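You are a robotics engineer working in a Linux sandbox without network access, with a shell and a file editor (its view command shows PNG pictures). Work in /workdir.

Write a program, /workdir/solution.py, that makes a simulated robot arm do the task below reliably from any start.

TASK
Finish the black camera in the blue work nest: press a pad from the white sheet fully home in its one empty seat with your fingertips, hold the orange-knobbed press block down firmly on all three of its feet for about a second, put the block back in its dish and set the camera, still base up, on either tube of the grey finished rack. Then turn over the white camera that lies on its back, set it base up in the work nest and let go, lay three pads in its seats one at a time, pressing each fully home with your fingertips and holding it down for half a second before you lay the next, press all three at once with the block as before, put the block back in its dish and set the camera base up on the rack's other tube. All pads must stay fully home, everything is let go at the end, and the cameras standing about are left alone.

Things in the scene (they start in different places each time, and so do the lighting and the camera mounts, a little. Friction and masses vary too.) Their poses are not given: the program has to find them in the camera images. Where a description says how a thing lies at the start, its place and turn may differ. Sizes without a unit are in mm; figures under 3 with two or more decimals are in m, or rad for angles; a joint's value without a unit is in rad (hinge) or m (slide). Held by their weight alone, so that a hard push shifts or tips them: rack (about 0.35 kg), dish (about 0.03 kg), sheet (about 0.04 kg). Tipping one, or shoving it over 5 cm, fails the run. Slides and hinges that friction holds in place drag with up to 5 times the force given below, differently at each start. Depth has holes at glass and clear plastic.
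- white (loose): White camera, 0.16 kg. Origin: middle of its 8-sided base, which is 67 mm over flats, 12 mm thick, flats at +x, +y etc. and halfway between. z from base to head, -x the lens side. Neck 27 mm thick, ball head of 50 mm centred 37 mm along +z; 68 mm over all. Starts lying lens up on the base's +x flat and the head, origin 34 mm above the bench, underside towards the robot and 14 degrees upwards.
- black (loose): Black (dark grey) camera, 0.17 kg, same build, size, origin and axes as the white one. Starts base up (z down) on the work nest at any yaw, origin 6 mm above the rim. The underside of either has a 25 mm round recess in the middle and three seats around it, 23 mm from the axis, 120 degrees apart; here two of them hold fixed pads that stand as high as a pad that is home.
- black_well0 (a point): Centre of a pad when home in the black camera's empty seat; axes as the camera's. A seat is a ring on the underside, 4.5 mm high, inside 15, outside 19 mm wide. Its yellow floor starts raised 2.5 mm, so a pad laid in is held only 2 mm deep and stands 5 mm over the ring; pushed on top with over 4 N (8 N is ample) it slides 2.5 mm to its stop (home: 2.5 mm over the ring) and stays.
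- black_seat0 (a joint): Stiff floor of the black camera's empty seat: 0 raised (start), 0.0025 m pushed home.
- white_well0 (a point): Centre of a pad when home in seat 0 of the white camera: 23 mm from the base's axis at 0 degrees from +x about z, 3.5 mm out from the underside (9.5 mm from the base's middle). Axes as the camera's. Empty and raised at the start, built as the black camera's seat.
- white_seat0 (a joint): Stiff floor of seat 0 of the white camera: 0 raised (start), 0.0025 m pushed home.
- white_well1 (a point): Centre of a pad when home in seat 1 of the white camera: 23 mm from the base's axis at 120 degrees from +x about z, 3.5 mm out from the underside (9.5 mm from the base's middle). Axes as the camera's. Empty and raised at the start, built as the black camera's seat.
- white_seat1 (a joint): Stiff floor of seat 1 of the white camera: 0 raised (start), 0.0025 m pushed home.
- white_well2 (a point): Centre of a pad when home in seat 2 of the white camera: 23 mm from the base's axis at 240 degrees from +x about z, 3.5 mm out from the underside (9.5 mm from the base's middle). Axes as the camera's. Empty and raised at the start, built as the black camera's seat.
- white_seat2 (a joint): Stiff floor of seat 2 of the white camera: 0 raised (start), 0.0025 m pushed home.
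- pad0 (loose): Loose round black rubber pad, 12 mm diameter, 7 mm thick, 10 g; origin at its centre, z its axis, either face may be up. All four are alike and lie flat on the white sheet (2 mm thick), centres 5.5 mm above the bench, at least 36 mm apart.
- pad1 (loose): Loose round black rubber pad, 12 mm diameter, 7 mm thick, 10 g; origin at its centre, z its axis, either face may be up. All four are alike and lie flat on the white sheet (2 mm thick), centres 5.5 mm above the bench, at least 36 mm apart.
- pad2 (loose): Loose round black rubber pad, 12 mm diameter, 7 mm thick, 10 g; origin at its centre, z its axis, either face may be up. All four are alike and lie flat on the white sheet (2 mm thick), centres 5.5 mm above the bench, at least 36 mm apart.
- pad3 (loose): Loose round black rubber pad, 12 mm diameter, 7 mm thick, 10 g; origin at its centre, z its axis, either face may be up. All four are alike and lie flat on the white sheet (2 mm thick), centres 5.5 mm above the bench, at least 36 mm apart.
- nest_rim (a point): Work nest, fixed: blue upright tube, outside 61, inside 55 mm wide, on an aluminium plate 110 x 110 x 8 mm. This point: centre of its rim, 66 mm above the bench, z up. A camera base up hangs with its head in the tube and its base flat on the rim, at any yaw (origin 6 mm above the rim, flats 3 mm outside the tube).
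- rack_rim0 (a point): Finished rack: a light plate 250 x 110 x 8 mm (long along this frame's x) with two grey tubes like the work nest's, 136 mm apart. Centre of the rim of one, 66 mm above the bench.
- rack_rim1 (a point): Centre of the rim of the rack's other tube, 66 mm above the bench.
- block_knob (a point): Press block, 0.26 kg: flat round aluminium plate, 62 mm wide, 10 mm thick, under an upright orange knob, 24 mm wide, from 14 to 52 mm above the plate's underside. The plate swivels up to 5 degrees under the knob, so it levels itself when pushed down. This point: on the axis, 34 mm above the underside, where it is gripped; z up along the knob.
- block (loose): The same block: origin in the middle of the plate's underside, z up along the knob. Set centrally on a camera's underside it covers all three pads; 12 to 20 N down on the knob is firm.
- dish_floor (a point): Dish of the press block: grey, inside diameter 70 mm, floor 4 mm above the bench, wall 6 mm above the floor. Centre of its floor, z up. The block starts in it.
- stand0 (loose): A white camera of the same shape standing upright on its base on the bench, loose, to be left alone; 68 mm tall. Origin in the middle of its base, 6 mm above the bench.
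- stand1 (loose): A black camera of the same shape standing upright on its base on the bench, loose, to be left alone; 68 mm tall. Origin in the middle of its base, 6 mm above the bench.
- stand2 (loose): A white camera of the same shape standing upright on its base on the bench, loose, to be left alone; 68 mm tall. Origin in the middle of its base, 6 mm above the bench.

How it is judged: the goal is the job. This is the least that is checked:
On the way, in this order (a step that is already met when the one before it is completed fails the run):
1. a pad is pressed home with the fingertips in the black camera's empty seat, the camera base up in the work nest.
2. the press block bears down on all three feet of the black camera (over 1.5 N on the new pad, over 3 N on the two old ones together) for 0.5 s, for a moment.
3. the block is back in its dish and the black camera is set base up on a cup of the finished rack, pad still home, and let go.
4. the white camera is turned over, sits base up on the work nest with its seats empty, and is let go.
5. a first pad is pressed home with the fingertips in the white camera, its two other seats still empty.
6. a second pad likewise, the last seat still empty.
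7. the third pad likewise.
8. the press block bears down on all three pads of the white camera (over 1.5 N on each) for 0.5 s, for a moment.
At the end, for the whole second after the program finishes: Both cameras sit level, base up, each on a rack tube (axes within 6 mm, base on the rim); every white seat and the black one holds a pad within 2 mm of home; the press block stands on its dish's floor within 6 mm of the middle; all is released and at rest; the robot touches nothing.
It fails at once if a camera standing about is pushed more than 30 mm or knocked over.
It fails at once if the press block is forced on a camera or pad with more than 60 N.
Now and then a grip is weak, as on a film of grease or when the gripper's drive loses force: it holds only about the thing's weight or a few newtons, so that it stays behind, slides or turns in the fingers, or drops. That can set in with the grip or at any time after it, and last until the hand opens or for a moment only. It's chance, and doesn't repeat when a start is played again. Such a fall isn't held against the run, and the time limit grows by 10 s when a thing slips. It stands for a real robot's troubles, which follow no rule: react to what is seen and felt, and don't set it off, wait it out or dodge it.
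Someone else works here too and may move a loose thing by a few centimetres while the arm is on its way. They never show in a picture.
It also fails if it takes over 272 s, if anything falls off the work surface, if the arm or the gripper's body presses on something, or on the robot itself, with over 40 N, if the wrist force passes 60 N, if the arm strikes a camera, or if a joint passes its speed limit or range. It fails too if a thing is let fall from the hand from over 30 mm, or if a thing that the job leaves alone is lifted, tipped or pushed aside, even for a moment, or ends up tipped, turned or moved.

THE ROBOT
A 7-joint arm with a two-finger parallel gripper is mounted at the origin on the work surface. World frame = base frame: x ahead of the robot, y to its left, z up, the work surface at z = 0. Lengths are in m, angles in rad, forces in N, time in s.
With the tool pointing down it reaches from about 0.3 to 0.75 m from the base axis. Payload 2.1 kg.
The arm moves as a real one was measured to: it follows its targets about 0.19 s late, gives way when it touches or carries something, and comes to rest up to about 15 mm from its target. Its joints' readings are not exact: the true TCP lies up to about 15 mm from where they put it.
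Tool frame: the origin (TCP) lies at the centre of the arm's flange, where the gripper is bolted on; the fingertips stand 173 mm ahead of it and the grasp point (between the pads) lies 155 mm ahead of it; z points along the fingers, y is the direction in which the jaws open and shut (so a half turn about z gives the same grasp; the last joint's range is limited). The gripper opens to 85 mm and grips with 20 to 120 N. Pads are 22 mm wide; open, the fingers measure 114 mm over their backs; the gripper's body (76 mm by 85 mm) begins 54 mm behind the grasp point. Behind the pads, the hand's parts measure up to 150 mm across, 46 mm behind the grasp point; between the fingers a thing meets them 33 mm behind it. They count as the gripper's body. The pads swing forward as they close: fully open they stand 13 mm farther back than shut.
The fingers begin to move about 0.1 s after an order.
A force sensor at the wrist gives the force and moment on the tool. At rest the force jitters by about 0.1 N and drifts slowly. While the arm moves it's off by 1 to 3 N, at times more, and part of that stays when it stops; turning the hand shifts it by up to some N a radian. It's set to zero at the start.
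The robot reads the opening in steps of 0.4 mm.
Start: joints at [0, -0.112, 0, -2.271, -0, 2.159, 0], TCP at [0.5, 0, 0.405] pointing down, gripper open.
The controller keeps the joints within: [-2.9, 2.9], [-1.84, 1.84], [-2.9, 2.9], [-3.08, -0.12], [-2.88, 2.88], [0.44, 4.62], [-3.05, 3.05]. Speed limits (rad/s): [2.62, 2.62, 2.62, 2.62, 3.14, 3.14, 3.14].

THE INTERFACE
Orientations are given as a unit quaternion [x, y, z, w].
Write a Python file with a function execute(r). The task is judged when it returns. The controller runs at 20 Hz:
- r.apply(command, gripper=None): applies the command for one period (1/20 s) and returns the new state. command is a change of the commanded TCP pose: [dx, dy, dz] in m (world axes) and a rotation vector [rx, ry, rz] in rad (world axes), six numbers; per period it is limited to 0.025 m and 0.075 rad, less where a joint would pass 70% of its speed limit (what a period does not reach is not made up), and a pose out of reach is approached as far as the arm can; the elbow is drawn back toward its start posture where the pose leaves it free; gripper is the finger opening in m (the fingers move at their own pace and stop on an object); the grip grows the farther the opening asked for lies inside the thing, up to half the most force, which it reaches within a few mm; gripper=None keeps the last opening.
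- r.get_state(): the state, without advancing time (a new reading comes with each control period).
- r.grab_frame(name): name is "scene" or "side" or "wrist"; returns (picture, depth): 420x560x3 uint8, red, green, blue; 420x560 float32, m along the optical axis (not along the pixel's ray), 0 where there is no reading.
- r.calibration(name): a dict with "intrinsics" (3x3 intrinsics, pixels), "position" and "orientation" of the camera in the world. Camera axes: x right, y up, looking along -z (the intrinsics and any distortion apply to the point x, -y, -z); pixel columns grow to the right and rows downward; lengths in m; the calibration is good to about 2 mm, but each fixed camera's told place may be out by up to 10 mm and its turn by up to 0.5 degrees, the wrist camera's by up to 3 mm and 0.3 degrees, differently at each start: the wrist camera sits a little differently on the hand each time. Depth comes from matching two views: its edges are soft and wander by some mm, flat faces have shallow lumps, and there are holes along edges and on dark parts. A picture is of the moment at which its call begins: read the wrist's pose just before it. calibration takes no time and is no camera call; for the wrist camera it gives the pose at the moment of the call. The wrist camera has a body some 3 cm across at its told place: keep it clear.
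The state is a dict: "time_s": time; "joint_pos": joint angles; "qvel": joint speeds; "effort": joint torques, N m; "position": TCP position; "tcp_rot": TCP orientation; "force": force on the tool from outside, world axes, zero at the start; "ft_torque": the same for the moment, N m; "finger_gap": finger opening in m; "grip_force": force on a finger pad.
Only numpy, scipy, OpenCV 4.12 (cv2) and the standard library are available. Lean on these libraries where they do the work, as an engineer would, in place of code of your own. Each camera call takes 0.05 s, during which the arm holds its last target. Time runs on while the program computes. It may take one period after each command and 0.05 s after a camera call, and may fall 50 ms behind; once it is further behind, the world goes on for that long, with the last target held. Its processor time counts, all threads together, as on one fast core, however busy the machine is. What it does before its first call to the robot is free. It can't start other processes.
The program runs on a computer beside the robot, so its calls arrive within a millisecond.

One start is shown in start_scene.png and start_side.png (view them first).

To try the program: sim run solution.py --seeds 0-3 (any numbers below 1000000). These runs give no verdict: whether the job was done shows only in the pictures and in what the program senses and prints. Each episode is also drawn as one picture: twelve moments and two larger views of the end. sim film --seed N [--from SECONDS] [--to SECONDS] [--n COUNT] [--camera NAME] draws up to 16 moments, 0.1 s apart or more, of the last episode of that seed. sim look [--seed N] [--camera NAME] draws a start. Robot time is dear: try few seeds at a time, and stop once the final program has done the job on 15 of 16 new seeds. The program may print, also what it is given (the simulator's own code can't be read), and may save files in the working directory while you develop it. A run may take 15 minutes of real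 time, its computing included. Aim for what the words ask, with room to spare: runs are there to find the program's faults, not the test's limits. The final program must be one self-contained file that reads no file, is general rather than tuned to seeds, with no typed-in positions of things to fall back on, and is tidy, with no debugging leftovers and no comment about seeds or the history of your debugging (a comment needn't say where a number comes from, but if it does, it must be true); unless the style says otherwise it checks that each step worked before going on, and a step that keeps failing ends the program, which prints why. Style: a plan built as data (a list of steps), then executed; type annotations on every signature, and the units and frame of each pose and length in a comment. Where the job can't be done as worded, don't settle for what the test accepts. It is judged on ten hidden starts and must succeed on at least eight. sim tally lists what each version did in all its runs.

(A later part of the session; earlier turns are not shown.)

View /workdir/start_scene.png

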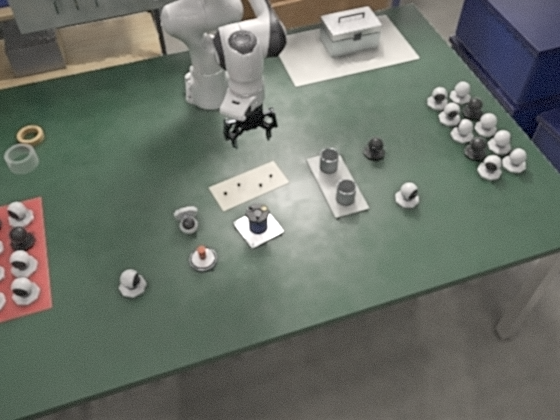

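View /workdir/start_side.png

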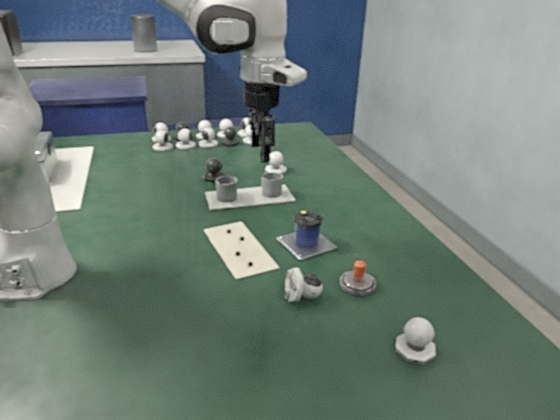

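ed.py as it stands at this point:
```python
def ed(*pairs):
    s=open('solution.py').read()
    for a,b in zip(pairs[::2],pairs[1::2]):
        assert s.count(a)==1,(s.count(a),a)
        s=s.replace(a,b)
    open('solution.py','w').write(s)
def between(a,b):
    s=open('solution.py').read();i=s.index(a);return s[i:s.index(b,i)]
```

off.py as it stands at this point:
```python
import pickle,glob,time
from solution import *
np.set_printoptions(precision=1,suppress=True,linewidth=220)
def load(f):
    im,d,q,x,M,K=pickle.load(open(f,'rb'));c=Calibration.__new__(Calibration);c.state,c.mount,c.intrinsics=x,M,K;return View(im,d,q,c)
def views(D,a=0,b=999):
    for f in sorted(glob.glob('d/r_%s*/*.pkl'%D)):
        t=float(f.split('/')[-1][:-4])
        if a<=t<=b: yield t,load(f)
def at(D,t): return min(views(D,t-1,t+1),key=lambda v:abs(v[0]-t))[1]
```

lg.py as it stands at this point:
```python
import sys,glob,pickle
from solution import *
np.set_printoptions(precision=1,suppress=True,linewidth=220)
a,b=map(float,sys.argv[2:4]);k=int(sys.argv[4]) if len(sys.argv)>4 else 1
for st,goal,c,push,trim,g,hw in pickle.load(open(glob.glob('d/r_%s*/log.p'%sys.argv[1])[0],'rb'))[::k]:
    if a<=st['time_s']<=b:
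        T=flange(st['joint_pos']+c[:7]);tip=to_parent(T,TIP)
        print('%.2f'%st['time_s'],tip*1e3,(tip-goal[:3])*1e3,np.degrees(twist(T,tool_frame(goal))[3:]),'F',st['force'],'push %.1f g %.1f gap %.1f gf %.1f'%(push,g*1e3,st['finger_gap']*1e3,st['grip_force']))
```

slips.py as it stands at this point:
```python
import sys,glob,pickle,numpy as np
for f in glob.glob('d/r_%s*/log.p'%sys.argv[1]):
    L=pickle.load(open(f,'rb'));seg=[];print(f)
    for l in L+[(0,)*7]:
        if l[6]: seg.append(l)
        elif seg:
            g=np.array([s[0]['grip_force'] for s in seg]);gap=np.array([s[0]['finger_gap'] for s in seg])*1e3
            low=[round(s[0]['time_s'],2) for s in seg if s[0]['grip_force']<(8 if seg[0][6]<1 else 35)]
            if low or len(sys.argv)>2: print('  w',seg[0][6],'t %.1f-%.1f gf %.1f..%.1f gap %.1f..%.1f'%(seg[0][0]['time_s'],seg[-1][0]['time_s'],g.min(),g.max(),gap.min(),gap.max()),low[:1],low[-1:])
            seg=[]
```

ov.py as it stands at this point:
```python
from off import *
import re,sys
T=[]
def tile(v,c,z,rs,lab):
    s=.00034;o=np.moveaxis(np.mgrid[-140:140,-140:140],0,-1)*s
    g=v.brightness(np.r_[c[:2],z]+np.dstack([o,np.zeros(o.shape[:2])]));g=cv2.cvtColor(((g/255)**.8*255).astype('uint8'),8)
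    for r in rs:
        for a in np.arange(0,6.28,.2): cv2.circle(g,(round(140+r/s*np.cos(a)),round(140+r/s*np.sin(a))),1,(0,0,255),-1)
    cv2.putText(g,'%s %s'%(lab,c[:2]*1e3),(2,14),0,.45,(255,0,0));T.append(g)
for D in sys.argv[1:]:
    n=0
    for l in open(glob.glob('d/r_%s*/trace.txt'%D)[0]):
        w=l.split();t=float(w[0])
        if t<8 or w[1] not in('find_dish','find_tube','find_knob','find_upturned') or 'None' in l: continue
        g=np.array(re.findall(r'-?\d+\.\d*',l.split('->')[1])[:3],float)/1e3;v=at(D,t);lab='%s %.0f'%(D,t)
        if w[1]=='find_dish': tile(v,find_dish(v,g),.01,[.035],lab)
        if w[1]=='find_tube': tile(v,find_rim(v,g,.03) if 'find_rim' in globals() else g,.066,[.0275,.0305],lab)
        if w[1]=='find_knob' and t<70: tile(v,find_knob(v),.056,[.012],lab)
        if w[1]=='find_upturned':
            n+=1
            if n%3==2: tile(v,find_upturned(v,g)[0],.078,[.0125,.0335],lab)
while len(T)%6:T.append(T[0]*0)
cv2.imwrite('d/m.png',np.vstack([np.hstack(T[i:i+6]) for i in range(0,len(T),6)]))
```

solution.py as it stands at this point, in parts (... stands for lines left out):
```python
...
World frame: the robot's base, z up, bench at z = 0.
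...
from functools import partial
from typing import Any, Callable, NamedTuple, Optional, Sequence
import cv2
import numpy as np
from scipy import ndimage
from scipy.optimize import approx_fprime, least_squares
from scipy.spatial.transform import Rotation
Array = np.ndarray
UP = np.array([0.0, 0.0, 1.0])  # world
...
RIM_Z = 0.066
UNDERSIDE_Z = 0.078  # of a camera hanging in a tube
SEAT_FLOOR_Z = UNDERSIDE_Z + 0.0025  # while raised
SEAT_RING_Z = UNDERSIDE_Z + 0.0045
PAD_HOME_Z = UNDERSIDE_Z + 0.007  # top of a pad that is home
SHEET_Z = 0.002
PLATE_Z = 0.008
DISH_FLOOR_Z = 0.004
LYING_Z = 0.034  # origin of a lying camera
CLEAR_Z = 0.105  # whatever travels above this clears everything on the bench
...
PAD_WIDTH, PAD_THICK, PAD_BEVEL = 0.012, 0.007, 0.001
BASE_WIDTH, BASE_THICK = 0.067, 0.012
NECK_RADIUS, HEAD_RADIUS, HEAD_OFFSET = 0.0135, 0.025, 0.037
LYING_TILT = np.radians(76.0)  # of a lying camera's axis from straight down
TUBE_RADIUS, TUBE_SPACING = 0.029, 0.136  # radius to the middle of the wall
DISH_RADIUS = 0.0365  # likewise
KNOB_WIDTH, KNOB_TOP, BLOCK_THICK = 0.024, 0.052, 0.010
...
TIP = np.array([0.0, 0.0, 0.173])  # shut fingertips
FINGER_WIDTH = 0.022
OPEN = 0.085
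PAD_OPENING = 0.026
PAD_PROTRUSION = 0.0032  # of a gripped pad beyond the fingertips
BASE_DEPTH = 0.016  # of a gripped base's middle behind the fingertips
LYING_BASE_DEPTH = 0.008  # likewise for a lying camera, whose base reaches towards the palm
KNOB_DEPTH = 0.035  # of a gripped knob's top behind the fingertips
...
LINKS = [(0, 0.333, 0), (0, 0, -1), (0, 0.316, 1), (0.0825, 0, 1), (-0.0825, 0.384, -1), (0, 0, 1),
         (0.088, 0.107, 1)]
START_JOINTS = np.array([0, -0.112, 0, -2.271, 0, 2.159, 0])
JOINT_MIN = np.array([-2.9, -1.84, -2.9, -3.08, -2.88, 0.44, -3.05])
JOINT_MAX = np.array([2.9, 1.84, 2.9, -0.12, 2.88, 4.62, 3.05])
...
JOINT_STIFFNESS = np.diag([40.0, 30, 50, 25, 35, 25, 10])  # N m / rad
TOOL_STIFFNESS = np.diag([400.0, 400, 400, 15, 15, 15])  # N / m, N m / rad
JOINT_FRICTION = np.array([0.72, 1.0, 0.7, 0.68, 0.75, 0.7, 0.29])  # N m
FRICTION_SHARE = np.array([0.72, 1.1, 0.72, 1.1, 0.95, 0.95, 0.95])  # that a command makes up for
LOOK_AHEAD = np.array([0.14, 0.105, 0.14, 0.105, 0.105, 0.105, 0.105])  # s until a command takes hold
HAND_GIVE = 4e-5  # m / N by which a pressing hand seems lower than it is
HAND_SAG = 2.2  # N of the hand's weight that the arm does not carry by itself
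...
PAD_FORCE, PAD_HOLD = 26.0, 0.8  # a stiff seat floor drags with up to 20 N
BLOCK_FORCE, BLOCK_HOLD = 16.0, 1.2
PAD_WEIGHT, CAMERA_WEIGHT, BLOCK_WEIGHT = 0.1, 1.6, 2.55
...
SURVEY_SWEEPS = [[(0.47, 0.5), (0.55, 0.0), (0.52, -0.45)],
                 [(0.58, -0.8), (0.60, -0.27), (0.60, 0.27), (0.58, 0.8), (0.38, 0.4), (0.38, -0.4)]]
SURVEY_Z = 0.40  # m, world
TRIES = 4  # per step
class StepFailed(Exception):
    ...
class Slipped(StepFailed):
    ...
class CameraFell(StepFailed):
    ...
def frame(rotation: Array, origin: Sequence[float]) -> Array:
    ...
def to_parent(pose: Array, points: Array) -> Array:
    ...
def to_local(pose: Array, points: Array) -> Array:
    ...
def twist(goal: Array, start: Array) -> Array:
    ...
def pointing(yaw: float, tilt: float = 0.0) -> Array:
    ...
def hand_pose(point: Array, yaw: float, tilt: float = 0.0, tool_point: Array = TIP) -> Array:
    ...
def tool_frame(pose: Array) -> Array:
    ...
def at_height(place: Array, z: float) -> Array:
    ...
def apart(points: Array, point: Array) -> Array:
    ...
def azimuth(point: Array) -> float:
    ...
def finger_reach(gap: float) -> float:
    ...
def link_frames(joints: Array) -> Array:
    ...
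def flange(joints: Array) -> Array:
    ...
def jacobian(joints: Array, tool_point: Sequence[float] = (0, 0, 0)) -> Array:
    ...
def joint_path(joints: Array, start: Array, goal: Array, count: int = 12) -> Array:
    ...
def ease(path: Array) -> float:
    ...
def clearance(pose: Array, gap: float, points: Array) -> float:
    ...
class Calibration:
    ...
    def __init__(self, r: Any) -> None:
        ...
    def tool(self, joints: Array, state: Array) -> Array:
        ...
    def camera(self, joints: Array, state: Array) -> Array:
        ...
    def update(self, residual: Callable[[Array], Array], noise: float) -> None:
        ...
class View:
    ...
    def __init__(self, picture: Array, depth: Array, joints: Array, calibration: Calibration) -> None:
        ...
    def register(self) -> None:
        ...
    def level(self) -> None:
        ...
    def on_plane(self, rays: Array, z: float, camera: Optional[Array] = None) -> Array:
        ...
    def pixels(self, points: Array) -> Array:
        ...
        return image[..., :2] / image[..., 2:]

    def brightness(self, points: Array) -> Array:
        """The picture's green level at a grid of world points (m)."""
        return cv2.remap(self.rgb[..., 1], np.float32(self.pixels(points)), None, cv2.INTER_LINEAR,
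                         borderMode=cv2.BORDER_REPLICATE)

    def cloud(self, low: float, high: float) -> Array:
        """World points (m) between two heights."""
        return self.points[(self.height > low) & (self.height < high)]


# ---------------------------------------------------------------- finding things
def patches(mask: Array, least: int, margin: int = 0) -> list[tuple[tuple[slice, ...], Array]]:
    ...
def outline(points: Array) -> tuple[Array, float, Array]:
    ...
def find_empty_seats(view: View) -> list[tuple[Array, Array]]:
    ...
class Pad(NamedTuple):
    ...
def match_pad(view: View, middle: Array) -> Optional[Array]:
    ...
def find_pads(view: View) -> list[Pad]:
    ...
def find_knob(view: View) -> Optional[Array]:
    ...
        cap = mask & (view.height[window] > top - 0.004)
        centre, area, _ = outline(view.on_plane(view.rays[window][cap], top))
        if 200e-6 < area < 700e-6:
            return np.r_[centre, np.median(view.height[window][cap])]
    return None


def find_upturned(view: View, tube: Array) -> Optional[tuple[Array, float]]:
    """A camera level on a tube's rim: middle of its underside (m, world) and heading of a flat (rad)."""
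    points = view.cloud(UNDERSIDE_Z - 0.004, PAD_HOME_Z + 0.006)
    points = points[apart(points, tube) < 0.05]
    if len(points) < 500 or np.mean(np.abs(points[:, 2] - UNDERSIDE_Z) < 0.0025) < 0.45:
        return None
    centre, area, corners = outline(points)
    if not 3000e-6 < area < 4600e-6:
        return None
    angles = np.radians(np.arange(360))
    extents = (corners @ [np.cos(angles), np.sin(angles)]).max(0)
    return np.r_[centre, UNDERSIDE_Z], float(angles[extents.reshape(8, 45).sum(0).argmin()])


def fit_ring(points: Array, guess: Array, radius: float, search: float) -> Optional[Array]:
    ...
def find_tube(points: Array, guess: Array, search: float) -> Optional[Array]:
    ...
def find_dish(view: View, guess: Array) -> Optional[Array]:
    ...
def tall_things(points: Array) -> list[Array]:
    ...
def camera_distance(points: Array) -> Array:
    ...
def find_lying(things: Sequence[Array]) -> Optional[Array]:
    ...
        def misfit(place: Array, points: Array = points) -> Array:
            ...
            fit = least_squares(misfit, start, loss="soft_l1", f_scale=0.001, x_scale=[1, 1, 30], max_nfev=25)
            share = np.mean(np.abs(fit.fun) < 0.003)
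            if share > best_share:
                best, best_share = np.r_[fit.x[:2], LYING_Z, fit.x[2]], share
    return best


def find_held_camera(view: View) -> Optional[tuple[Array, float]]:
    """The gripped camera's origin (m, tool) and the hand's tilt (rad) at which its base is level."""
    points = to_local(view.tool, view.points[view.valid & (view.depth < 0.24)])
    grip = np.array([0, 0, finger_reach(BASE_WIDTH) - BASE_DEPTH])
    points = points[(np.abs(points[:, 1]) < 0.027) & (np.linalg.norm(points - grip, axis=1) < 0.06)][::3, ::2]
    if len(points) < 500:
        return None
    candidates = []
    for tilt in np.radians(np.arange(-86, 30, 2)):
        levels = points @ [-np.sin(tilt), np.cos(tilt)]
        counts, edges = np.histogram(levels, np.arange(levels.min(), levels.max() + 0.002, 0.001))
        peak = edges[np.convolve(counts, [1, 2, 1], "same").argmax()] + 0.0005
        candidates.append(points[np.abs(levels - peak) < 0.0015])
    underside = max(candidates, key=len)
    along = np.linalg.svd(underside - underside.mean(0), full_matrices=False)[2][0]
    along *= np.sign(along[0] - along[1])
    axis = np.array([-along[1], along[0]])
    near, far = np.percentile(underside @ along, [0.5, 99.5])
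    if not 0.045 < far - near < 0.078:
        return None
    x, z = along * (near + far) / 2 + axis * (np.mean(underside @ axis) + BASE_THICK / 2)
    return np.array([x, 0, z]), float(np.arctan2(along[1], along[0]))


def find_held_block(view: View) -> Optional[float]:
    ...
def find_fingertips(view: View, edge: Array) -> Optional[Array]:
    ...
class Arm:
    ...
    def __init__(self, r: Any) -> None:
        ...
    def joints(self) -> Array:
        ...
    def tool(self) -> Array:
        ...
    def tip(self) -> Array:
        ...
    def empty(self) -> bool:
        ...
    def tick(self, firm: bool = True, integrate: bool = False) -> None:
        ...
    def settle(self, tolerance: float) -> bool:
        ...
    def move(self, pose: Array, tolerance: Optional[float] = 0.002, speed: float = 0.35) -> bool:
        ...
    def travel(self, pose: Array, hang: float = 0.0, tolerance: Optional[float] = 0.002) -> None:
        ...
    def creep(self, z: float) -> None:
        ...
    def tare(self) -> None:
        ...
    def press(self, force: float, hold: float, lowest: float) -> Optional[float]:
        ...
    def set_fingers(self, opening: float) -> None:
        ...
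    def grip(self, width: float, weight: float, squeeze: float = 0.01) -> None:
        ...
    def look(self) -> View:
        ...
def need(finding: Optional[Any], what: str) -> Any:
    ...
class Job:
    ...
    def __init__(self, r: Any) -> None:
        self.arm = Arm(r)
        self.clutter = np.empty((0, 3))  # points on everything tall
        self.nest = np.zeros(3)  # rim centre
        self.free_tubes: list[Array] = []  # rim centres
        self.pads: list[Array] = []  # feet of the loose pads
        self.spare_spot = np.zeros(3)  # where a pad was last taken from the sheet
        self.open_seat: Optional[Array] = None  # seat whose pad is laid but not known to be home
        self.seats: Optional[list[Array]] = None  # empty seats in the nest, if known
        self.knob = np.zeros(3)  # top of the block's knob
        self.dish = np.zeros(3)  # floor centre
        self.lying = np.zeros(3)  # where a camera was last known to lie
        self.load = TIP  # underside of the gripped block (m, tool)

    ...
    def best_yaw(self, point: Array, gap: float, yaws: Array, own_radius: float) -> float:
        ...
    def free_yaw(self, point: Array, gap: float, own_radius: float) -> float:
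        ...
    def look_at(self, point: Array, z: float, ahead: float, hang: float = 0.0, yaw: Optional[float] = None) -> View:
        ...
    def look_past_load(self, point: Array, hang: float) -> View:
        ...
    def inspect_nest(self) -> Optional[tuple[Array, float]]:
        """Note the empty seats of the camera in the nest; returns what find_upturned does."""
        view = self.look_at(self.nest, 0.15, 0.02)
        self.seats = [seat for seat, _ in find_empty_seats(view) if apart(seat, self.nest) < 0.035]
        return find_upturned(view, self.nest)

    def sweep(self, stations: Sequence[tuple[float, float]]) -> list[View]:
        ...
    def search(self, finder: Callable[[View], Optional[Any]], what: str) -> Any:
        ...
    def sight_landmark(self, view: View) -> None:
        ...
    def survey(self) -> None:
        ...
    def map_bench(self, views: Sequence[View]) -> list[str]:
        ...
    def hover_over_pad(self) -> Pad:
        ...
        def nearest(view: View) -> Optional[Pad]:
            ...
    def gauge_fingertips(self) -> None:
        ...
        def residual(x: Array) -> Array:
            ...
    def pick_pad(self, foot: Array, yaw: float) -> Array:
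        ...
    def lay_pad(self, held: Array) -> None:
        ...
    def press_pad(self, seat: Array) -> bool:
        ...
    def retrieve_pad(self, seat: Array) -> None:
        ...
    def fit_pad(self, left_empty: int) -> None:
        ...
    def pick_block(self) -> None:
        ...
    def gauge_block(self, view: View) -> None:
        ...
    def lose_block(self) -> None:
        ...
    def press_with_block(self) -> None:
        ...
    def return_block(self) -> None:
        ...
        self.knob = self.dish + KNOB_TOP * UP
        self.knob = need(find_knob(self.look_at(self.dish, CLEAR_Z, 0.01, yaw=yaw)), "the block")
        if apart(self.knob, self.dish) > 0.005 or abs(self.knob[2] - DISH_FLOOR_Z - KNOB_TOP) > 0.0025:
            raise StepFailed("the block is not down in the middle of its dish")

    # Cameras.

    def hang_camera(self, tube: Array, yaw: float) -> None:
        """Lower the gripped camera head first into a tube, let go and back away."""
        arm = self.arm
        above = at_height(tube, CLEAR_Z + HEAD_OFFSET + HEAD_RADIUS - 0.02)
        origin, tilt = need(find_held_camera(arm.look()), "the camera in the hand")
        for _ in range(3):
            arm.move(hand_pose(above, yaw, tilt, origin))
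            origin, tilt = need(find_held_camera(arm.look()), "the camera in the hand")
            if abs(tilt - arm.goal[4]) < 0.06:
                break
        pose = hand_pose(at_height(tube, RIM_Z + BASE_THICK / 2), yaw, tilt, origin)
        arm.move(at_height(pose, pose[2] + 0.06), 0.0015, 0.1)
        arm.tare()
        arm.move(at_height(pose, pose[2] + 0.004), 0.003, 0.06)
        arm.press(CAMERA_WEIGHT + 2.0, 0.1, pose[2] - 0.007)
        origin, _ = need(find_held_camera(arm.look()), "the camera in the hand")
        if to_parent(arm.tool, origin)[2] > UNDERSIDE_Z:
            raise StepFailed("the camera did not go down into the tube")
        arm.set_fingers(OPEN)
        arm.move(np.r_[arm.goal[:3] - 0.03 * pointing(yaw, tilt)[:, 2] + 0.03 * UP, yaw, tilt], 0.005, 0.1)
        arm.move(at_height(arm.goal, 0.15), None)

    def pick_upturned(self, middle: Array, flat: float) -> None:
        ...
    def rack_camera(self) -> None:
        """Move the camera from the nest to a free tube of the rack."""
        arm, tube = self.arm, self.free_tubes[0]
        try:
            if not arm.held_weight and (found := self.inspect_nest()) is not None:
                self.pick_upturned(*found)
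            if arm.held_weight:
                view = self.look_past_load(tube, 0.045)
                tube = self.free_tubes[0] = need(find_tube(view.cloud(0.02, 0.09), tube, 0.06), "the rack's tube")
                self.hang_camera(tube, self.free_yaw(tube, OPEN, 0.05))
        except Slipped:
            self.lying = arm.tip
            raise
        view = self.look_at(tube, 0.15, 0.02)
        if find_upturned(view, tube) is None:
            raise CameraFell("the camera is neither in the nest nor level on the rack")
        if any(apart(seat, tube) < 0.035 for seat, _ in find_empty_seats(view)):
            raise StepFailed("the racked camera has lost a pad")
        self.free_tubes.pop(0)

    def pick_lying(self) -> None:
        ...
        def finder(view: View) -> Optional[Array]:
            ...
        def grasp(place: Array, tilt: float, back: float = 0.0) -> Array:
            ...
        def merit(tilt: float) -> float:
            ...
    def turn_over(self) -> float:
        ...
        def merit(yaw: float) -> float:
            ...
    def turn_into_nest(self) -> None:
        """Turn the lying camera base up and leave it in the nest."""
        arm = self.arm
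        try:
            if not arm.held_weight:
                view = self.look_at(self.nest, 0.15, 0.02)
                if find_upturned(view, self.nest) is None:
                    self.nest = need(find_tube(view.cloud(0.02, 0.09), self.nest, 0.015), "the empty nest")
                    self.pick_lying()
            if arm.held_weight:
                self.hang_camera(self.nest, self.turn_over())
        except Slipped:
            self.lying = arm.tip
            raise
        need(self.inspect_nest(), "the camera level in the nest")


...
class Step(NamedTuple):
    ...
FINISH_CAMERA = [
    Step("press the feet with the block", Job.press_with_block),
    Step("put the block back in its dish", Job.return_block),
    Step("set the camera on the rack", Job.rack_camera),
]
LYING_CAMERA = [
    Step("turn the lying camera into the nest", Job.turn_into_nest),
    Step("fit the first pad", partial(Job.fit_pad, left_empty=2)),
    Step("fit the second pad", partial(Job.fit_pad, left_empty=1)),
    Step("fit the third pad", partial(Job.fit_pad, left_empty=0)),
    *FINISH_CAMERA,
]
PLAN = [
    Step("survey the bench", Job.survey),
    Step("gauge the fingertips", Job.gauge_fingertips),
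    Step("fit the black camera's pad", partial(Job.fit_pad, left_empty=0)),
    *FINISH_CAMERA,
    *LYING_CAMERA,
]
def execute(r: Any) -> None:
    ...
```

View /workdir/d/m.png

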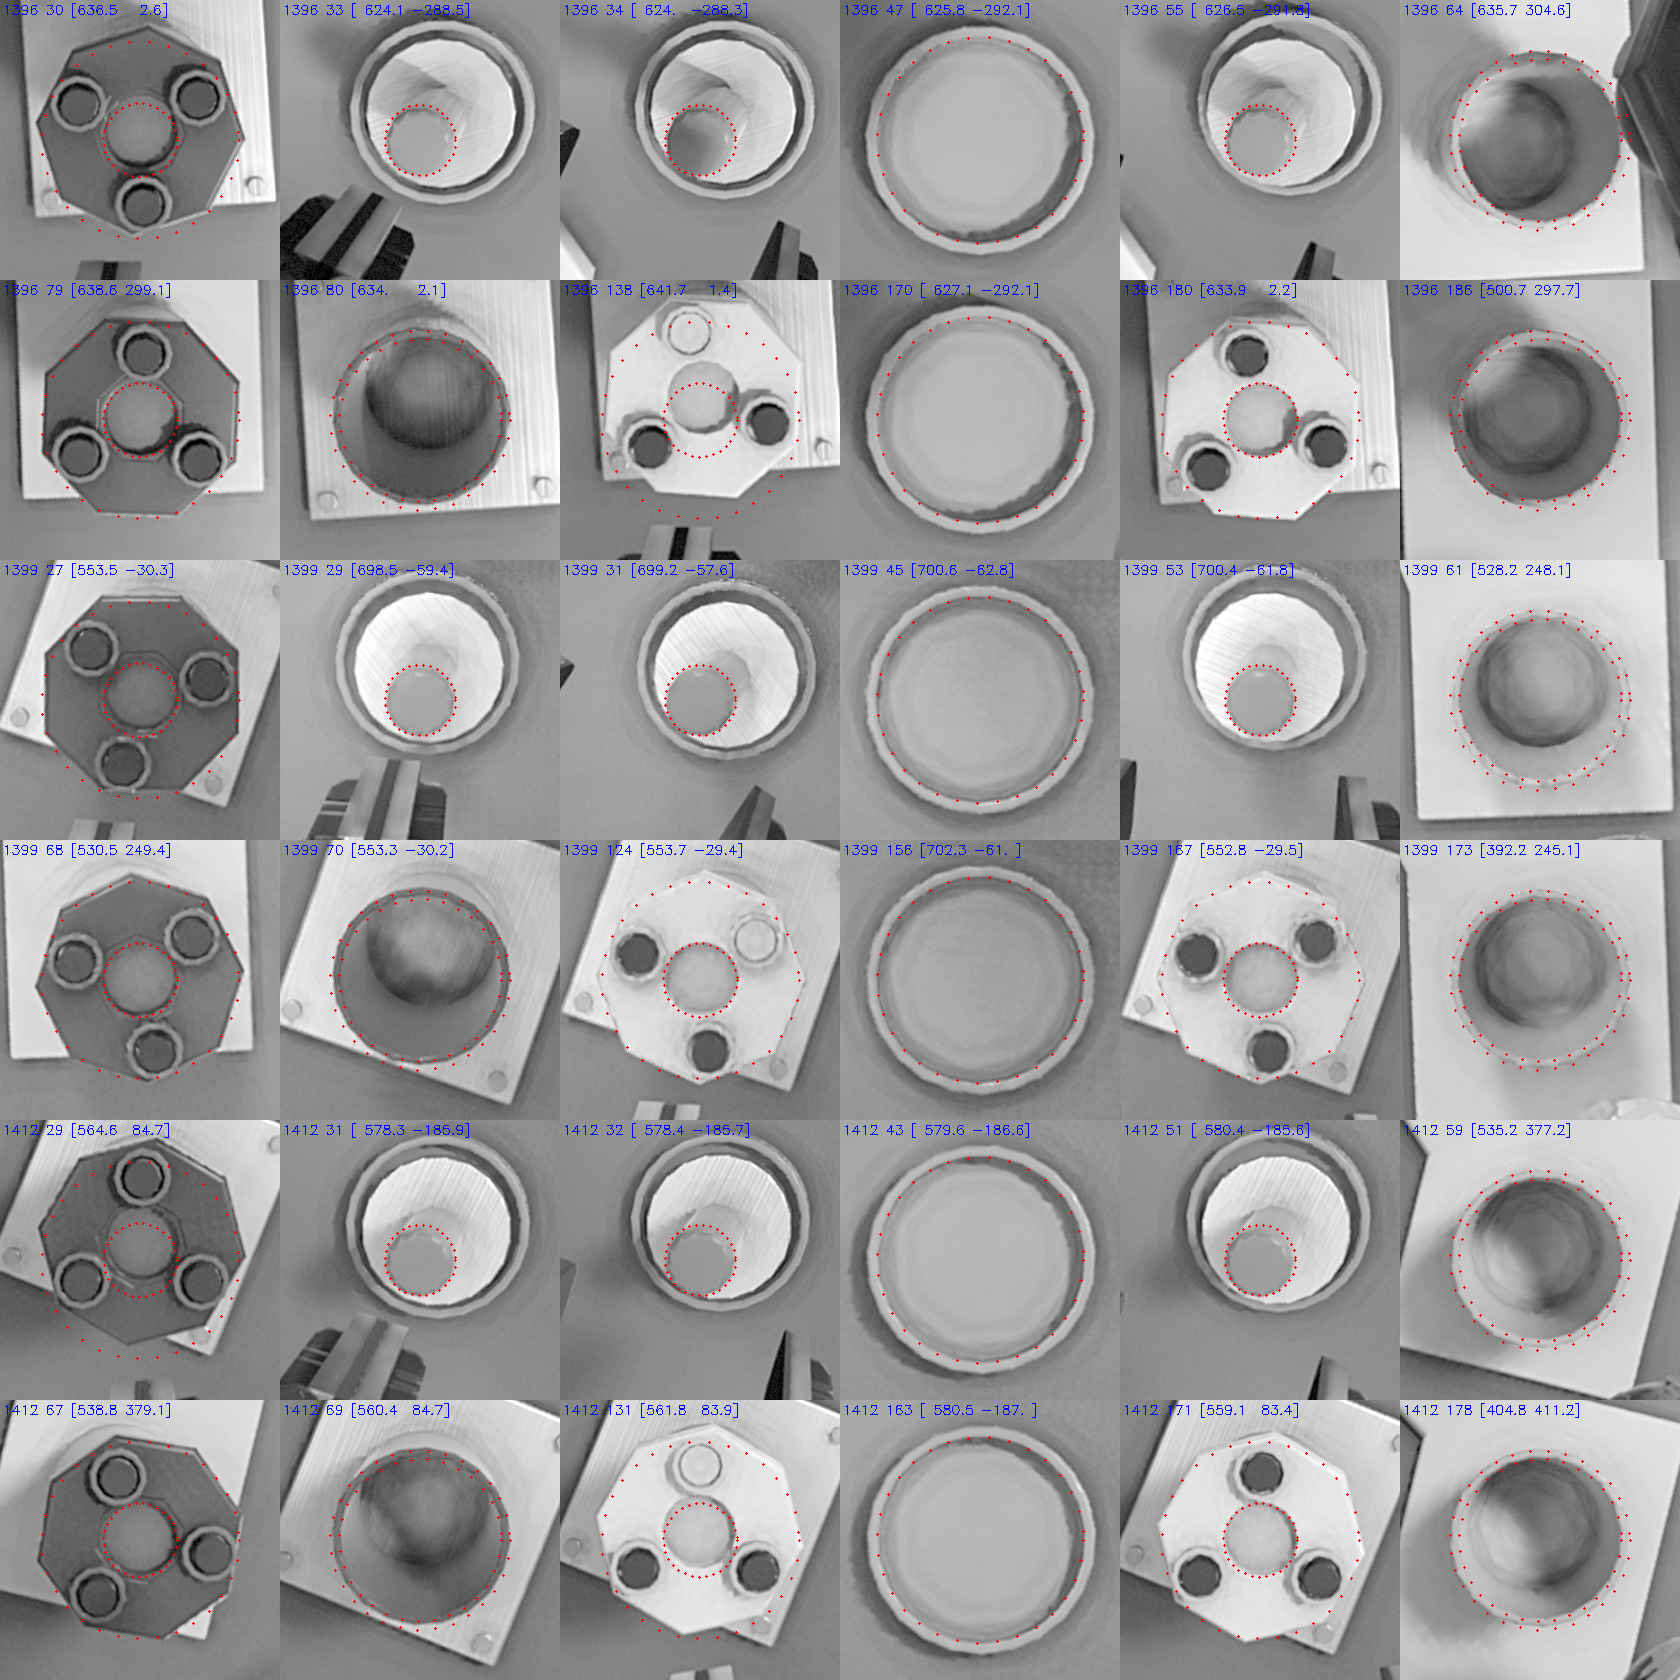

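```bash
cd /workdir; grep " look " d/r_1399*/trace.txt | awk 'NR%3==0 || ($1>141&&$1<144)' | cut -c1-120
python3 - <<'E'
from ed import *
ed(between('    points = view.cloud(UNDERSIDE_Z - 0.004','    centre, area, corners = outline(points)'),'''    high = (view.height > UNDERSIDE_Z - 0.004) & (view.height < PAD_HOME_Z + 0.006)
    near = np.uint8(high & (apart(view.points, tube) < 0.05))
    points = view.points[cv2.morphologyEx(near, cv2.MORPH_OPEN, np.ones((5, 5))) > 0]
    if len(points) < 500 or np.mean(np.abs(points[:, 2] - UNDERSIDE_Z) < 0.0025) < 0.45:
        return None
''','''    x, z = along * (near + far) / 2 + axis''','''    # The far edge may be out of the picture, so the middle is reckoned from the near one.
    x, z = along * (near + BASE_WIDTH / 2 - 0.001) + axis''',
'''    def cloud(self''','''    def anchor(self, point: Array) -> Callable[[], Array]:
        """A function giving the world place (m) of a point seen here, by the calibration at the time."""
        seen, calibration, joints = to_local(self.camera, point), self.calibration, self.joints
        return lambda: at_height(to_parent(calibration.camera(joints, calibration.state), seen), point[2])

    def cloud(self''',
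'''    def hang_camera(self, tube: Array, yaw: float) -> None:
        """Lower the gripped camera head first into a tube, let go and back away."""''','''    def hang_camera(self, yaw: float) -> None:
        """Lower the gripped camera head first into the tube last sighted, let go and back away."""''',
'above = at_height(tube, CLEAR','above = at_height(self.sighted_tube(), CLEAR','hand_pose(at_height(tube, RIM_Z','hand_pose(at_height(self.sighted_tube(), RIM_Z',
'                self.hang_camera(tube, self','                self.sighted_tube = view.anchor(tube)\n                self.hang_camera(self',
'                    self.pick_lying()','                    self.sighted_tube = view.anchor(self.nest)\n                    self.pick_lying()',
'self.hang_camera(self.nest, self','self.hang_camera(self',
'        self.pads: list','        self.sighted_tube: Callable[[], Array] = lambda: self.nest  # rim centre of the next tube to fill\n        self.pads: list')
E
python3 - <<'E'
from off import *
import re
for D in ('1396','1399','1412','1394','137'):
  last=None;o=[]
  for l in open(glob.glob('d/r_%s*/trace.txt'%D)[0]):
    w=l.split();t=float(w[0])
    if w[1]=='find_held_camera':
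        v=at(D,t);h=find_held_camera(v);r,g,b=np.moveaxis(v.rgb,-1,0)
        Y=[to_local(v.tool,v.points[w_][m&v.valid[w_]]).mean(0) for w_,m in patches((np.minimum(r,g)-b>30)&(v.depth<.2),400)]
        print(D,t,h[0]*1e3,round(np.degrees(h[1]),1),(np.mean(Y,0)+.009*np.array([-np.sin(h[1]),0,np.cos(h[1])]))*1e3 if len(Y)==3 else '')
    if w[1]=='find_upturned' and 'None' not in l:
        g=np.array(re.findall(r'-?\d+\.\d*',l.split('->')[1])[:3],float)/1e3;u=find_upturned(at(D,t),g);o.append('%.0f:%s%.0f'%(t,u[0][:2]*1e3,np.degrees(u[1])) if u else '%.0f:-'%t)
  print(*o)
E
```

```text
3.90 look [ 0.   1.3  3.1 -1.5 31.5 -8.4 -1.5  0.   0.1 -0.5  0.4  1.6  0.4  0.9]
8.08 look [  0.    0.8   2.9  -5.2  31.9  -5.6 -12.9  -0.1  -0.5  -1.4   0.2   1.5  -0.   -0.2]
13.38 look [ -0.    1.4   2.9  -7.2  31.6  -3.2 -13.7  -0.1  -0.1  -2.4   0.2   1.9   0.1  -0.1]
27.48 look [ -0.    1.5   2.8  -7.2  31.   -1.4 -14.5   0.6  -1.5  -2.8   1.8   2.4   0.1  -0.2]
31.28 look [ -0.    3.    3.4  -5.5  31.6  -1.4 -14.8   0.7  -1.5  -2.9   2.4   1.9  -0.1   0.3]
53.23 look [ -0.    3.1   3.3  -5.1  31.4  -2.2 -14.5   0.7  -1.5  -2.9   1.9   2.1   0.    0.5]
60.98 look [ -0.    3.1   3.2  -5.   31.4  -2.4 -14.5   0.7  -1.5  -2.9   1.9   2.    0.    0.5]
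68.48 look [ -0.    3.1   3.1  -4.9  31.4  -2.4 -14.5   0.7  -1.5  -2.9   1.9   2.   -0.    0.5]
75.67 look [ -0.    3.3   3.7  -4.   31.   -1.6 -14.5   0.6  -1.3  -2.9   2.7   2.3   0.1   0.9]
84.57 look [ -0.    4.    5.6  -3.7  34.1  -0.3 -15.9   1.   -1.2  -3.    3.5   0.   -0.7   1.1]
95.52 look [ -0.    3.8   6.1  -4.1  34.    0.  -15.7   1.   -1.1  -3.    3.6   0.1  -0.7   0.8]
109.27 look [ -0.    3.9   6.1  -4.1  34.    0.  -15.7   1.   -1.1  -3.    3.7   0.1  -0.7   0.9]
116.57 look [ -0.    3.8   6.   -4.3  34.    0.1 -15.7   1.   -1.1  -3.    3.7   0.1  -0.7   0.9]
127.07 look [ -0.    3.7   6.   -4.5  34.    0.3 -15.6   1.   -1.1  -3.    3.8   0.1  -0.7   0.9]
139.87 look [ -0.    3.7   6.   -4.5  34.    0.2 -15.7   1.   -1.1  -3.    3.8   0.1  -0.7   0.9]
141.47 look [ -0.    3.8   5.8  -4.4  34.    0.2 -15.7   1.   -1.1  -3.    3.8   0.   -0.7   0.9]
143.77 look [ -0.    3.9   5.7  -4.3  34.   -0.1 -15.8   1.   -1.1  -3.    3.6  -0.1  -0.8   0.9]
148.72 look [ -0.    3.9   5.7  -4.4  34.   -0.1 -15.8   1.   -1.1  -3.    3.6  -0.1  -0.8   0.9]
166.72 look [ -0.    4.    5.6  -4.3  33.7  -0.6 -15.6   1.   -1.2  -3.    3.3   0.1  -0.7   0.9]
174.02 look [ -0.    3.8   5.7  -4.6  33.6  -0.5 -15.6   1.   -1.2  -3.    3.2   0.1  -0.7   0.8]
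1396 64.44 [ -1.1   0.  150.8] -0.3 
1396 68.94 [ -1.    0.  150.8] -0.3 
1396 74.49 [ -0.7   0.  150.7] -0.2 
1396 88.94 [  0.8   0.  156.9] -64.0 [ -0.1  -0.3 160. ]
1396 93.29 [  1.    0.  156.4] -64.1 [  0.1  -0.3 159.8]
1396 94.19 [  1.1   0.  156.8] -64.1 [  0.1  -0.3 159.8]
1396 98.39 [  1.    0.  157.1] -64.1 [  0.1  -0.3 159.8]
1396 186.34 [ -1.3   0.  150.8] -0.3 
1396 188.84 [ -1.2   0.  150.8] -0.3 
1396 193.14 [ -1.1   0.  150.8] -0.2 
6:[638.2  -0.8]20 6:[638.2  -0.8]20 6:[638.2  -0.8]20 8:[634.    2.1]18 30:[633.9   2.5]18 31:[633.9   2.6]18 57:[633.    2.3]17 79:[638.5 299.1]43 105:[634.5   1.7]40 122:[634.5   2. ]41 138:[634.1   2. ]41 154:[634.4   2. ]40 154:[634.2   1.9]41 180:[633.9   2.2]41 197:[503.6 292.5]2
1399 60.98 [ -1.2   0.  151.1] -0.2 
1399 62.13 [ -1.1   0.  151. ] -0.2 
1399 65.68 [ -1.4   0.  151.1] -0.3 
1399 80.12 [ -1.1   0.  158.4] -51.9 [ -2.   -0.3 160.4]
1399 83.22 [ -0.8   0.  158. ] -52.1 [ -1.8  -0.5 160.5]
1399 84.57 [ -0.7   0.  158. ] -52.1 [ -1.8  -0.5 160.5]
1399 89.27 [ -0.8   0.  158.2] -52.0 [ -1.8  -0.5 160.5]
1399 172.87 [ -1.2   0.  150.9] -0.2 
1399 174.02 [ -1.3   0.  151. ] -0.3 
1399 177.97 [ -1.3   0.  150.9] -0.3 
6:[555.7 -32.4]2 6:[555.7 -32.4]2 6:[555.7 -32.4]2 8:[553.2 -31.1]44 27:[551.6 -30.1]0 28:[551.7 -30.3]0 55:[552.4 -29.8]44 68:[530.6 249.3]27 94:[553.6 -29.7]22 109:[553.9 -29.4]22 124:[553.6 -29.3]22 140:[552.9 -29.2]23 140:[553.1 -29.2]22 167:[552.7 -29.5]21 181:[394.2 246.2]31
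1412 58.68 [ -1.6   0.  153. ] 0.7 
1412 60.08 [ -1.7   0.  153. ] 0.6 
1412 64.13 [ -1.6   0.  152.9] 0.5 
1412 79.23 [ -0.4   0.  158.5] -47.2 [ -1.3  -0.4 160.9]
1412 86.33 [  0.2   0.  158.5] -46.1 [ -0.6  -0.3 160.4]
1412 87.28 [  0.1   0.  158.6] -46.2 [ -0.6  -0.4 160.4]
1412 91.98 [  0.3   0.  158.5] -46.2 [ -0.6  -0.3 160.4]
1412 178.03 [ -1.4   0.  150.8] -0.4 
1412 179.23 [ -1.4   0.  150.7] -0.3 
1412 183.38 [ -1.4   0.  150.7] -0.4 
6:- 6:- 8:[560.3  85.3]15 29:[558.9  85.2]15 29:[559.1  85.3]14 52:[559.3  85.9]15 67:[538.8 379.1]35 98:[559.8  83.5]14 114:[559.4  83.2]14 131:[559.1  83.2]14 148:[558.8  83.2]15 149:[558.6  83.2]14 171:[559.   83.4]14 186:[408.7 414.5]2
1394 61.79 [ -1.3   0.  150.3] -0.5 
1394 64.79 [ -1.5   0.  150.2] -1.0 
1394 69.79 [ -1.6   0.  150.2] -1.1 
1394 82.74 [  0.5   0.  158.3] -46.2 [ -0.4   0.2 160.5]
1394 87.39 [  0.9   0.  158.4] -46.3 [  0.2  -0.4 160.2]
1394 88.34 [  1.    0.  158.3] -46.3 [  0.2  -0.4 160.2]
1394 93.19 [  0.8   0.  158.8] -46.2 [  0.2  -0.4 160.2]
1394 182.34 [ -1.4   0.  150.5] -0.3 
1394 183.99 [ -1.4   0.  150.5] -0.3 
1394 188.24 [ -1.4   0.  150.4] -0.3 
6:[ 697.6 -122.4]1 6:[ 697.6 -122.4]1 8:[ 694.4 -115.6]3 31:[ 693.5 -115.5]3 32:[ 693.5 -115.5]3 54:[ 693.5 -115.9]5 73:[701.8 158.6]44 99:[ 692.8 -114.5]30 117:[ 693. -114.]30 135:[ 692.7 -113.9]31 153:[ 692.4 -114.2]30 154:[ 692.3 -114.3]30 176:[ 692.5 -114.5]30 192:[568.8 178.6]18
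137 56.88 [ -1.9   0.  151. ] -0.4 
137 58.08 [ -1.9   0.  151. ] -0.3 
137 62.27 [ -1.9   0.  151.1] -0.4 
137 75.38 [  1.1   0.  158.5] -46.2 
137 78.72 [  1.2   0.  158.5] -46.3 [  0.6  -0.4 160.2]
137 79.67 [  1.1   0.  158.4] -46.3 [  0.6  -0.4 160.3]
137 83.78 [  1.    0.  158.6] -46.3 [  0.6  -0.4 160.3]
137 169.72 [ -1.4   0.  151. ] -0.2 
137 171.07 [ -1.6   0.  151.1] -0.3 
137 175.57 [ -1.6   0.  151. ] -0.3 
6:- 6:- 6:- 8:[519.1  67.2]33 28:[516.6  69.3]34 28:[516.4  69.3]34 51:[517.2  70.7]35 65:[505.7 302.3]30 88:[519.   69.2]28 106:[518.6  68.8]28 123:[518.1  68.9]29 141:[517.6  68.7]30 141:[517.6  68.6]28 164:[517.7  69.2]30 178:[372.6 292.6]37
```

```bash
cd /workdir; python3 - <<'E'
from ed import *
ed('cv2.morphologyEx(near, cv2.MORPH_OPEN, np.ones((5, 5))) > 0]','cv2.medianBlur(near, 7) & near > 0]','BASE_WIDTH / 2 - 0.001)','BASE_WIDTH / 2 + 0.0007)')
from off import *
import re
for D in ('1396','1412','137'):
  o=[]
  for l in open(glob.glob('d/r_%s*/trace.txt'%D)[0]):
    w=l.split();t=float(w[0])
    if w[1]=='find_upturned' and 'None' not in l and t>7:
        g=np.array(re.findall(r'-?\d+\.\d*',l.split('->')[1])[:3],float)/1e3;u=find_upturned(at(D,t),g);o.append('%.0f:%s%.0f'%(t,u[0][:2]*1e3,np.degrees(u[1])) if u else '%.0f:-'%t)
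  print(*o,[find_upturned(v,g) is not None for t,v in views(D,0,7)])
E
python3 lg.py 1394 56 63 5 | cut -c1-140;mkdir -p old; mv d/r_* old/; time sim run dev.py --seeds 5-12; python3 slips.py ""; grep "False" d/r_*/trace.txt | cut -c1-190
```

```text
8:[634.    2.2]18 30:[633.8   2.4]19 31:[633.9   2.5]19 57:[633.1   2.4]17 79:[638.5 299.1]43 105:[634.4   1.8]40 122:[634.5   2.1]41 138:[634.1   2.1]40 154:[634.3   2.1]40 154:[634.1   2. ]41 180:[633.9   2.1]40 197:[503.5 292.5]2 [False, False, False, False]
8:[560.2  85.3]15 29:[558.9  85.1]15 29:[559.   85.3]14 52:[559.2  85.9]15 67:[538.7 379. ]35 98:[559.7  83.5]14 114:[559.4  83.2]14 131:[559.   83.2]13 148:[558.8  83.2]14 149:[558.5  83.1]15 171:[558.9  83.4]14 186:[408.6 414.5]1 [False, False, False, False]
8:[519.   67.2]34 28:[516.4  69.3]34 28:[516.3  69.4]34 51:[517.1  70.7]35 65:[505.6 302.3]29 88:[518.9  69.2]29 106:[518.5  68.9]27 123:[518.   68.8]29 141:[517.5  68.7]29 141:[517.6  68.7]28 164:[517.7  69.2]29 178:[372.5 292.5]37 [False, False, False, False]
56.04 [ 694.1 -116.3   65.4] [ 0.5 -0.5 13.9] [ 0.3  0.1 -1. ] F [-0.4 -0.4 -0.6] push 0.0 g 85.0 gap 84.8 gf 0.0
56.29 [ 692.6 -115.8   48.8] [-1.   0.  -0.6] [ 0.4  0.4 -0.9] F [-0.1 -0.1 -1.4] push 0.0 g 85.0 gap 84.8 gf 0.0
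56.54 [ 693.5 -116.    48.9] [-0.1 -0.1 -0.5] [ 0.3  0.2 -0.8] F [-0.1 -0.1 -0.5] push 0.0 g 85.0 gap 84.8 gf 0.0
56.79 [ 693.4 -116.4   48.9] [-0.2 -0.6 -0.5] [ 0.1  0.2 -0.8] F [-10.5   3.1  35.5] push 0.0 g 57.0 gap 66.0 gf 55.3
57.04 [ 693.6 -116.3   49.7] [-0.3  0.2 -3.6] [ 0.   0.2 -0.7] F [ 0.1 -0.2 -2.2] push 0.0 g 57.0 gap 65.7 gf 66.6
57.29 [ 694.8 -117.6   54.6] [  0.8  -1.1 -13.5] [-0.2 -0.1 -0.6] F [ 0.1 -0.2 -2.1] push 0.0 g 57.0 gap 65.7 gf 66.6
57.54 [ 695.2 -117.2   71.2] [  1.3  -0.8 -16.2] [-0.1 -0.3 -0.5] F [-0.3  0.1 -1.9] push 0.0 g 57.0 gap 65.7 gf 66.6
57.79 [ 694.7 -117.3   92. ] [  0.7  -0.8 -10.2] [-0.2 -0.4 -0.5] F [-0.2  0.  -1.2] push 0.0 g 57.0 gap 65.7 gf 66.6
58.04 [ 694.8 -117.2  105.3] [ 0.9 -0.7 -3.9] [-0.1 -0.4 -0.5] F [-0.5 -0.2 -1.4] push 0.0 g 57.0 gap 65.3 gf 66.8
58.29 [ 694.6 -116.9  112.5] [  0.7  -0.4 -24. ] [-0.  -0.2 -0.5] F [-0.3 -0.2 -2.6] push 0.0 g 57.0 gap 66.0 gf 43.9
58.54 [ 695.3 -117.4  141.3] [ 1.4 -0.9 -8.7] [-0.1 -0.3 -0.5] F [ 0.6  0.1 -0.1] push 0.0 g 57.0 gap 66.0 gf 43.9
58.79 [ 695.4 -117.4  152. ] [ 1.6 -2.4  2. ] [-0.2 -0.6 -0.9] F [-0.3  0.  -1.5] push 0.0 g 57.0 gap 66.0 gf 43.9
59.04 [ 693.6 -113.7  149. ] [  0.9 -13.8  -1. ] [-0.1 -0.2 -4. ] F [-0.1 -0.6 -1.9] push 0.0 g 57.0 gap 66.0 gf 43.9
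59.29 [692.7 -95.2 148.6] [  2.2 -24.1  -1.4] [ 0.   0.  -7.3] F [-0.5 -0.8 -1. ] push 0.0 g 57.0 gap 66.0 gf 43.9
59.54 [691.5 -60.9 148.9] [  3.9 -28.7  -1.1] [ 0.3  0.2 -9.6] F [-0.5 -0.2 -1.1] push 0.0 g 57.0 gap 66.0 gf 43.9
59.79 [688.4 -19.1 148.8] [  4.2 -32.2  -1.2] [  0.4   0.3 -11.1] F [ 0.3  0.3 -1.9] push 0.0 g 57.0 gap 66.0 gf 43.9
60.04 [683.9  27.9 149.1] [  3.3 -33.3  -0.9] [  0.4   0.4 -11.8] F [-0.3  0.7 -1.8] push 0.0 g 57.0 gap 66.0 gf 43.9
60.29 [679.6  76.4 149.8] [  2.6 -32.3  -0.2] [  0.4   0.4 -11.7] F [ 0.2  0.2 -1.5] push 0.0 g 57.0 gap 66.0 gf 43.9
60.54 [674.9 122.8 150.1] [  1.1 -29.1   0.1] [  0.4   0.2 -10.7] F [-1.1  0.4 -2. ] push 0.0 g 57.0 gap 66.0 gf 43.9
60.79 [671.9 163.9 150. ] [  0.7 -23.2  -0. ] [ 0.5 -0.1 -8.9] F [-0.2  0.2 -1.9] push 0.0 g 57.0 gap 66.0 gf 43.9
61.04 [669.3 196.  149.7] [ -0.1 -15.   -0.3] [ 0.5 -0.2 -6.3] F [-0.8  0.7 -2.2] push 0.0 g 57.0 gap 66.0 gf 43.9
61.29 [668.  216.6 149.6] [-0.7 -3.  -0.4] [ 0.6 -0.2 -2.8] F [-0.3  1.7 -2.5] push 0.0 g 57.0 gap 66.0 gf 43.9
61.54 [669.1 218.6 149.5] [ 0.3 -1.  -0.5] [ 0.4 -0.2 -1.1] F [-0.7  0.2 -1.5] push 0.0 g 57.0 gap 66.0 gf 43.9
61.89 [668.  218.8 148.9] [-0.8 -0.7 -1.1] [ 0.2  0.  -0.8] F [-0.3  1.5 -1.5] push 0.0 g 57.0 gap 66.0 gf 43.9
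62.14 [669.2 217.4 149. ] [-0.7 -0.2 -0.2] [ 0.1 -0.1  2.3] F [ 0.1  0.9 -1.7] push 0.0 g 57.0 gap 66.0 gf 43.9
62.39 [670.5 214.4 148.3] [-1.6  0.9  0.8] [-0.5 -0.2  6.2] F [-0.3  0.3 -2. ] push 0.0 g 57.0 gap 66.0 gf 43.9
62.64 [672.3 211.8 146.5] [-3.1  4.3  1.6] [-0.2 -0.   8.7] F [-1.   1.3 -1.9] push 0.0 g 57.0 gap 66.0 gf 43.9
62.89 [675.9 204.9 143.8] [-3.4  4.5  2. ] [-0.2  0.  10.4] F [ 0.2  1.3 -1.5] push 0.0 g 57.0 gap 66.0 gf 43.9
seed 5: ran (202.25 s, 0.6 s of it while the program computed)
  peaks (forces smoothed over 0.04 s; joint_speed as a share of its limit): {'wrist_N': 28.18, 'joint_speed': 0.35}
  printed:
    d/r_1396879
    Job finished.
seed 6: ran (194.62 s, 0.47 s of it while the program computed)
  peaks (forces smoothed over 0.04 s; joint_speed as a share of its limit): {'wrist_N': 27.69, 'joint_speed': 0.34}
  printed:
    d/r_1404642
    Job finished.
seed 7: ran (198.71 s, 0.56 s of it while the program computed)
  peaks (forces smoothed over 0.04 s; joint_speed as a share of its limit): {'wrist_N': 27.87, 'joint_speed': 0.33}
  printed:
    d/r_1371118
     78.6 s  failed to turn the lying camera into the nest: it slipped out of the fingers
    Job finished.
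seed 8: ran (197.12 s, 0.42 s of it while the program computed)
  peaks (forces smoothed over 0.04 s; joint_speed as a share of its limit): {'wrist_N': 28.03, 'joint_speed': 0.33}; upsets: ['rack was moved 16 mm at 60.6 s']
  printed:
    d/r_1370633
    Job finished.
seed 9: ran (203.53 s, 1.38 s of it while the program computed)
  peaks (forces smoothed over 0.04 s; joint_speed as a share of its limit): {'wrist_N': 27.77, 'joint_speed': 0.34}; upsets: ['rack was moved 22 mm at 78.6 s']
  printed:
    d/r_1383490
     16.6 s  failed to survey the bench: could not see the nest
    Job finished.
seed 10: ran (186.6 s, 0.45 s of it while the program computed)
  peaks (forces smoothed over 0.04 s; joint_speed as a share of its limit): {'wrist_N': 28.02, 'joint_speed': 0.33}
  printed:
    d/r_1395717
    Job finished.
seed 11: ran (192.82 s, 0.47 s of it while the program computed)
  peaks (forces smoothed over 0.04 s; joint_speed as a share of its limit): {'wrist_N': 28.77, 'joint_speed': 0.31}
  printed:
    d/r_1394655
    Job finished.
seed 12: ran (194.82 s, 0.42 s of it while the program computed)
  peaks (forces smoothed over 0.04 s; joint_speed as a share of its limit): {'wrist_N': 28.39, 'joint_speed': 0.27}
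  printed:
    d/r_1404459
    Job finished.
seed 5 drawn, picture: /workdir/pics/film_26_5.png
seed 6 drawn, picture: /workdir/pics/film_26_6.png
seed 7 drawn, picture: /workdir/pics/film_26_7.png
seed 8 drawn, picture: /workdir/pics/film_26_8.png
seed 9 drawn, picture: /workdir/pics/film_26_9.png
seed 10 drawn, picture: /workdir/pics/film_26_10.png
seed 11 drawn, picture: /workdir/pics/film_26_11.png
seed 12 drawn, picture: /workdir/pics/film_26_12.png
8 run
d/r_1396879/log.p
  w 1.6 t 189.2-198.0 gf 31.5..68.3 gap 65.7..66.4 [189.38] [198.03]
d/r_1404642/log.p
d/r_1394655/log.p
  w 1.6 t 56.9-65.8 gf 12.2..66.7 gap 65.3..66.7 [63.32] [63.37]
  w 1.6 t 79.6-92.8 gf 27.2..71.6 gap 65.3..66.4 [79.67] [79.77]
d/r_1371118/log.p
  w 1.6 t 77.9-78.6 gf 0.0..68.1 gap 57.2..66.7 [78.08] [78.58]
d/r_1370633/log.p
d/r_1395717/log.p
d/r_1383490/log.p
  w 1.6 t 190.1-199.3 gf 21.7..66.9 gap 65.7..66.7 [190.23] [199.28]
d/r_1404459/log.p
  w 1.6 t 57.9-69.8 gf 10.2..66.9 gap 65.3..66.7 [60.3] [60.35]
d/r_1370633/trace.txt:109.38 settle ( 0.5) -> False dt 2.25 tip [536.6  81.7  89.7] err [ 0.1 -0.4 -0.2] gap 9.2 gf 15 F [0.2 0.  0.4] yt [8.9 0. ]
d/r_1394655/trace.txt:23.52 settle ( 0.5) -> False dt 2.25 tip [479.5   7.5  89.8] err [ 0.1  0.  -0.1] gap 9.2 gf 15 F [-0.3  0.5  0.1] yt [1.7 0. ]
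d/r_1394655/trace.txt:140.62 settle ( 0.5) -> False dt 2.25 tip [487.3   1.3  89.6] err [-0.   0.3 -0.2] gap 9.2 gf 15 F [ 0.2 -0.   0.4] yt [2. 0.]
d/r_1394655/trace.txt:159.72 settle ( 1.0) -> False dt 2.25 tip [501.4  19.7 106.2] err [-0.1  0.5 -0.2] gap 22.7 gf 59 F [ 0.2  0.3 -2. ] yt [2.2 0. ]
d/r_1395717/trace.txt:106.28 settle ( 0.5) -> False dt 2.25 tip [678.6 -82.5  89.7] err [ 0.2  0.5 -0.2] gap 9.2 gf 15 F [ 0.4 -0.3  0. ] yt [-8.6  0. ]

real	8m37.837s
user	0m0.027s
sys	0m0.004s
```

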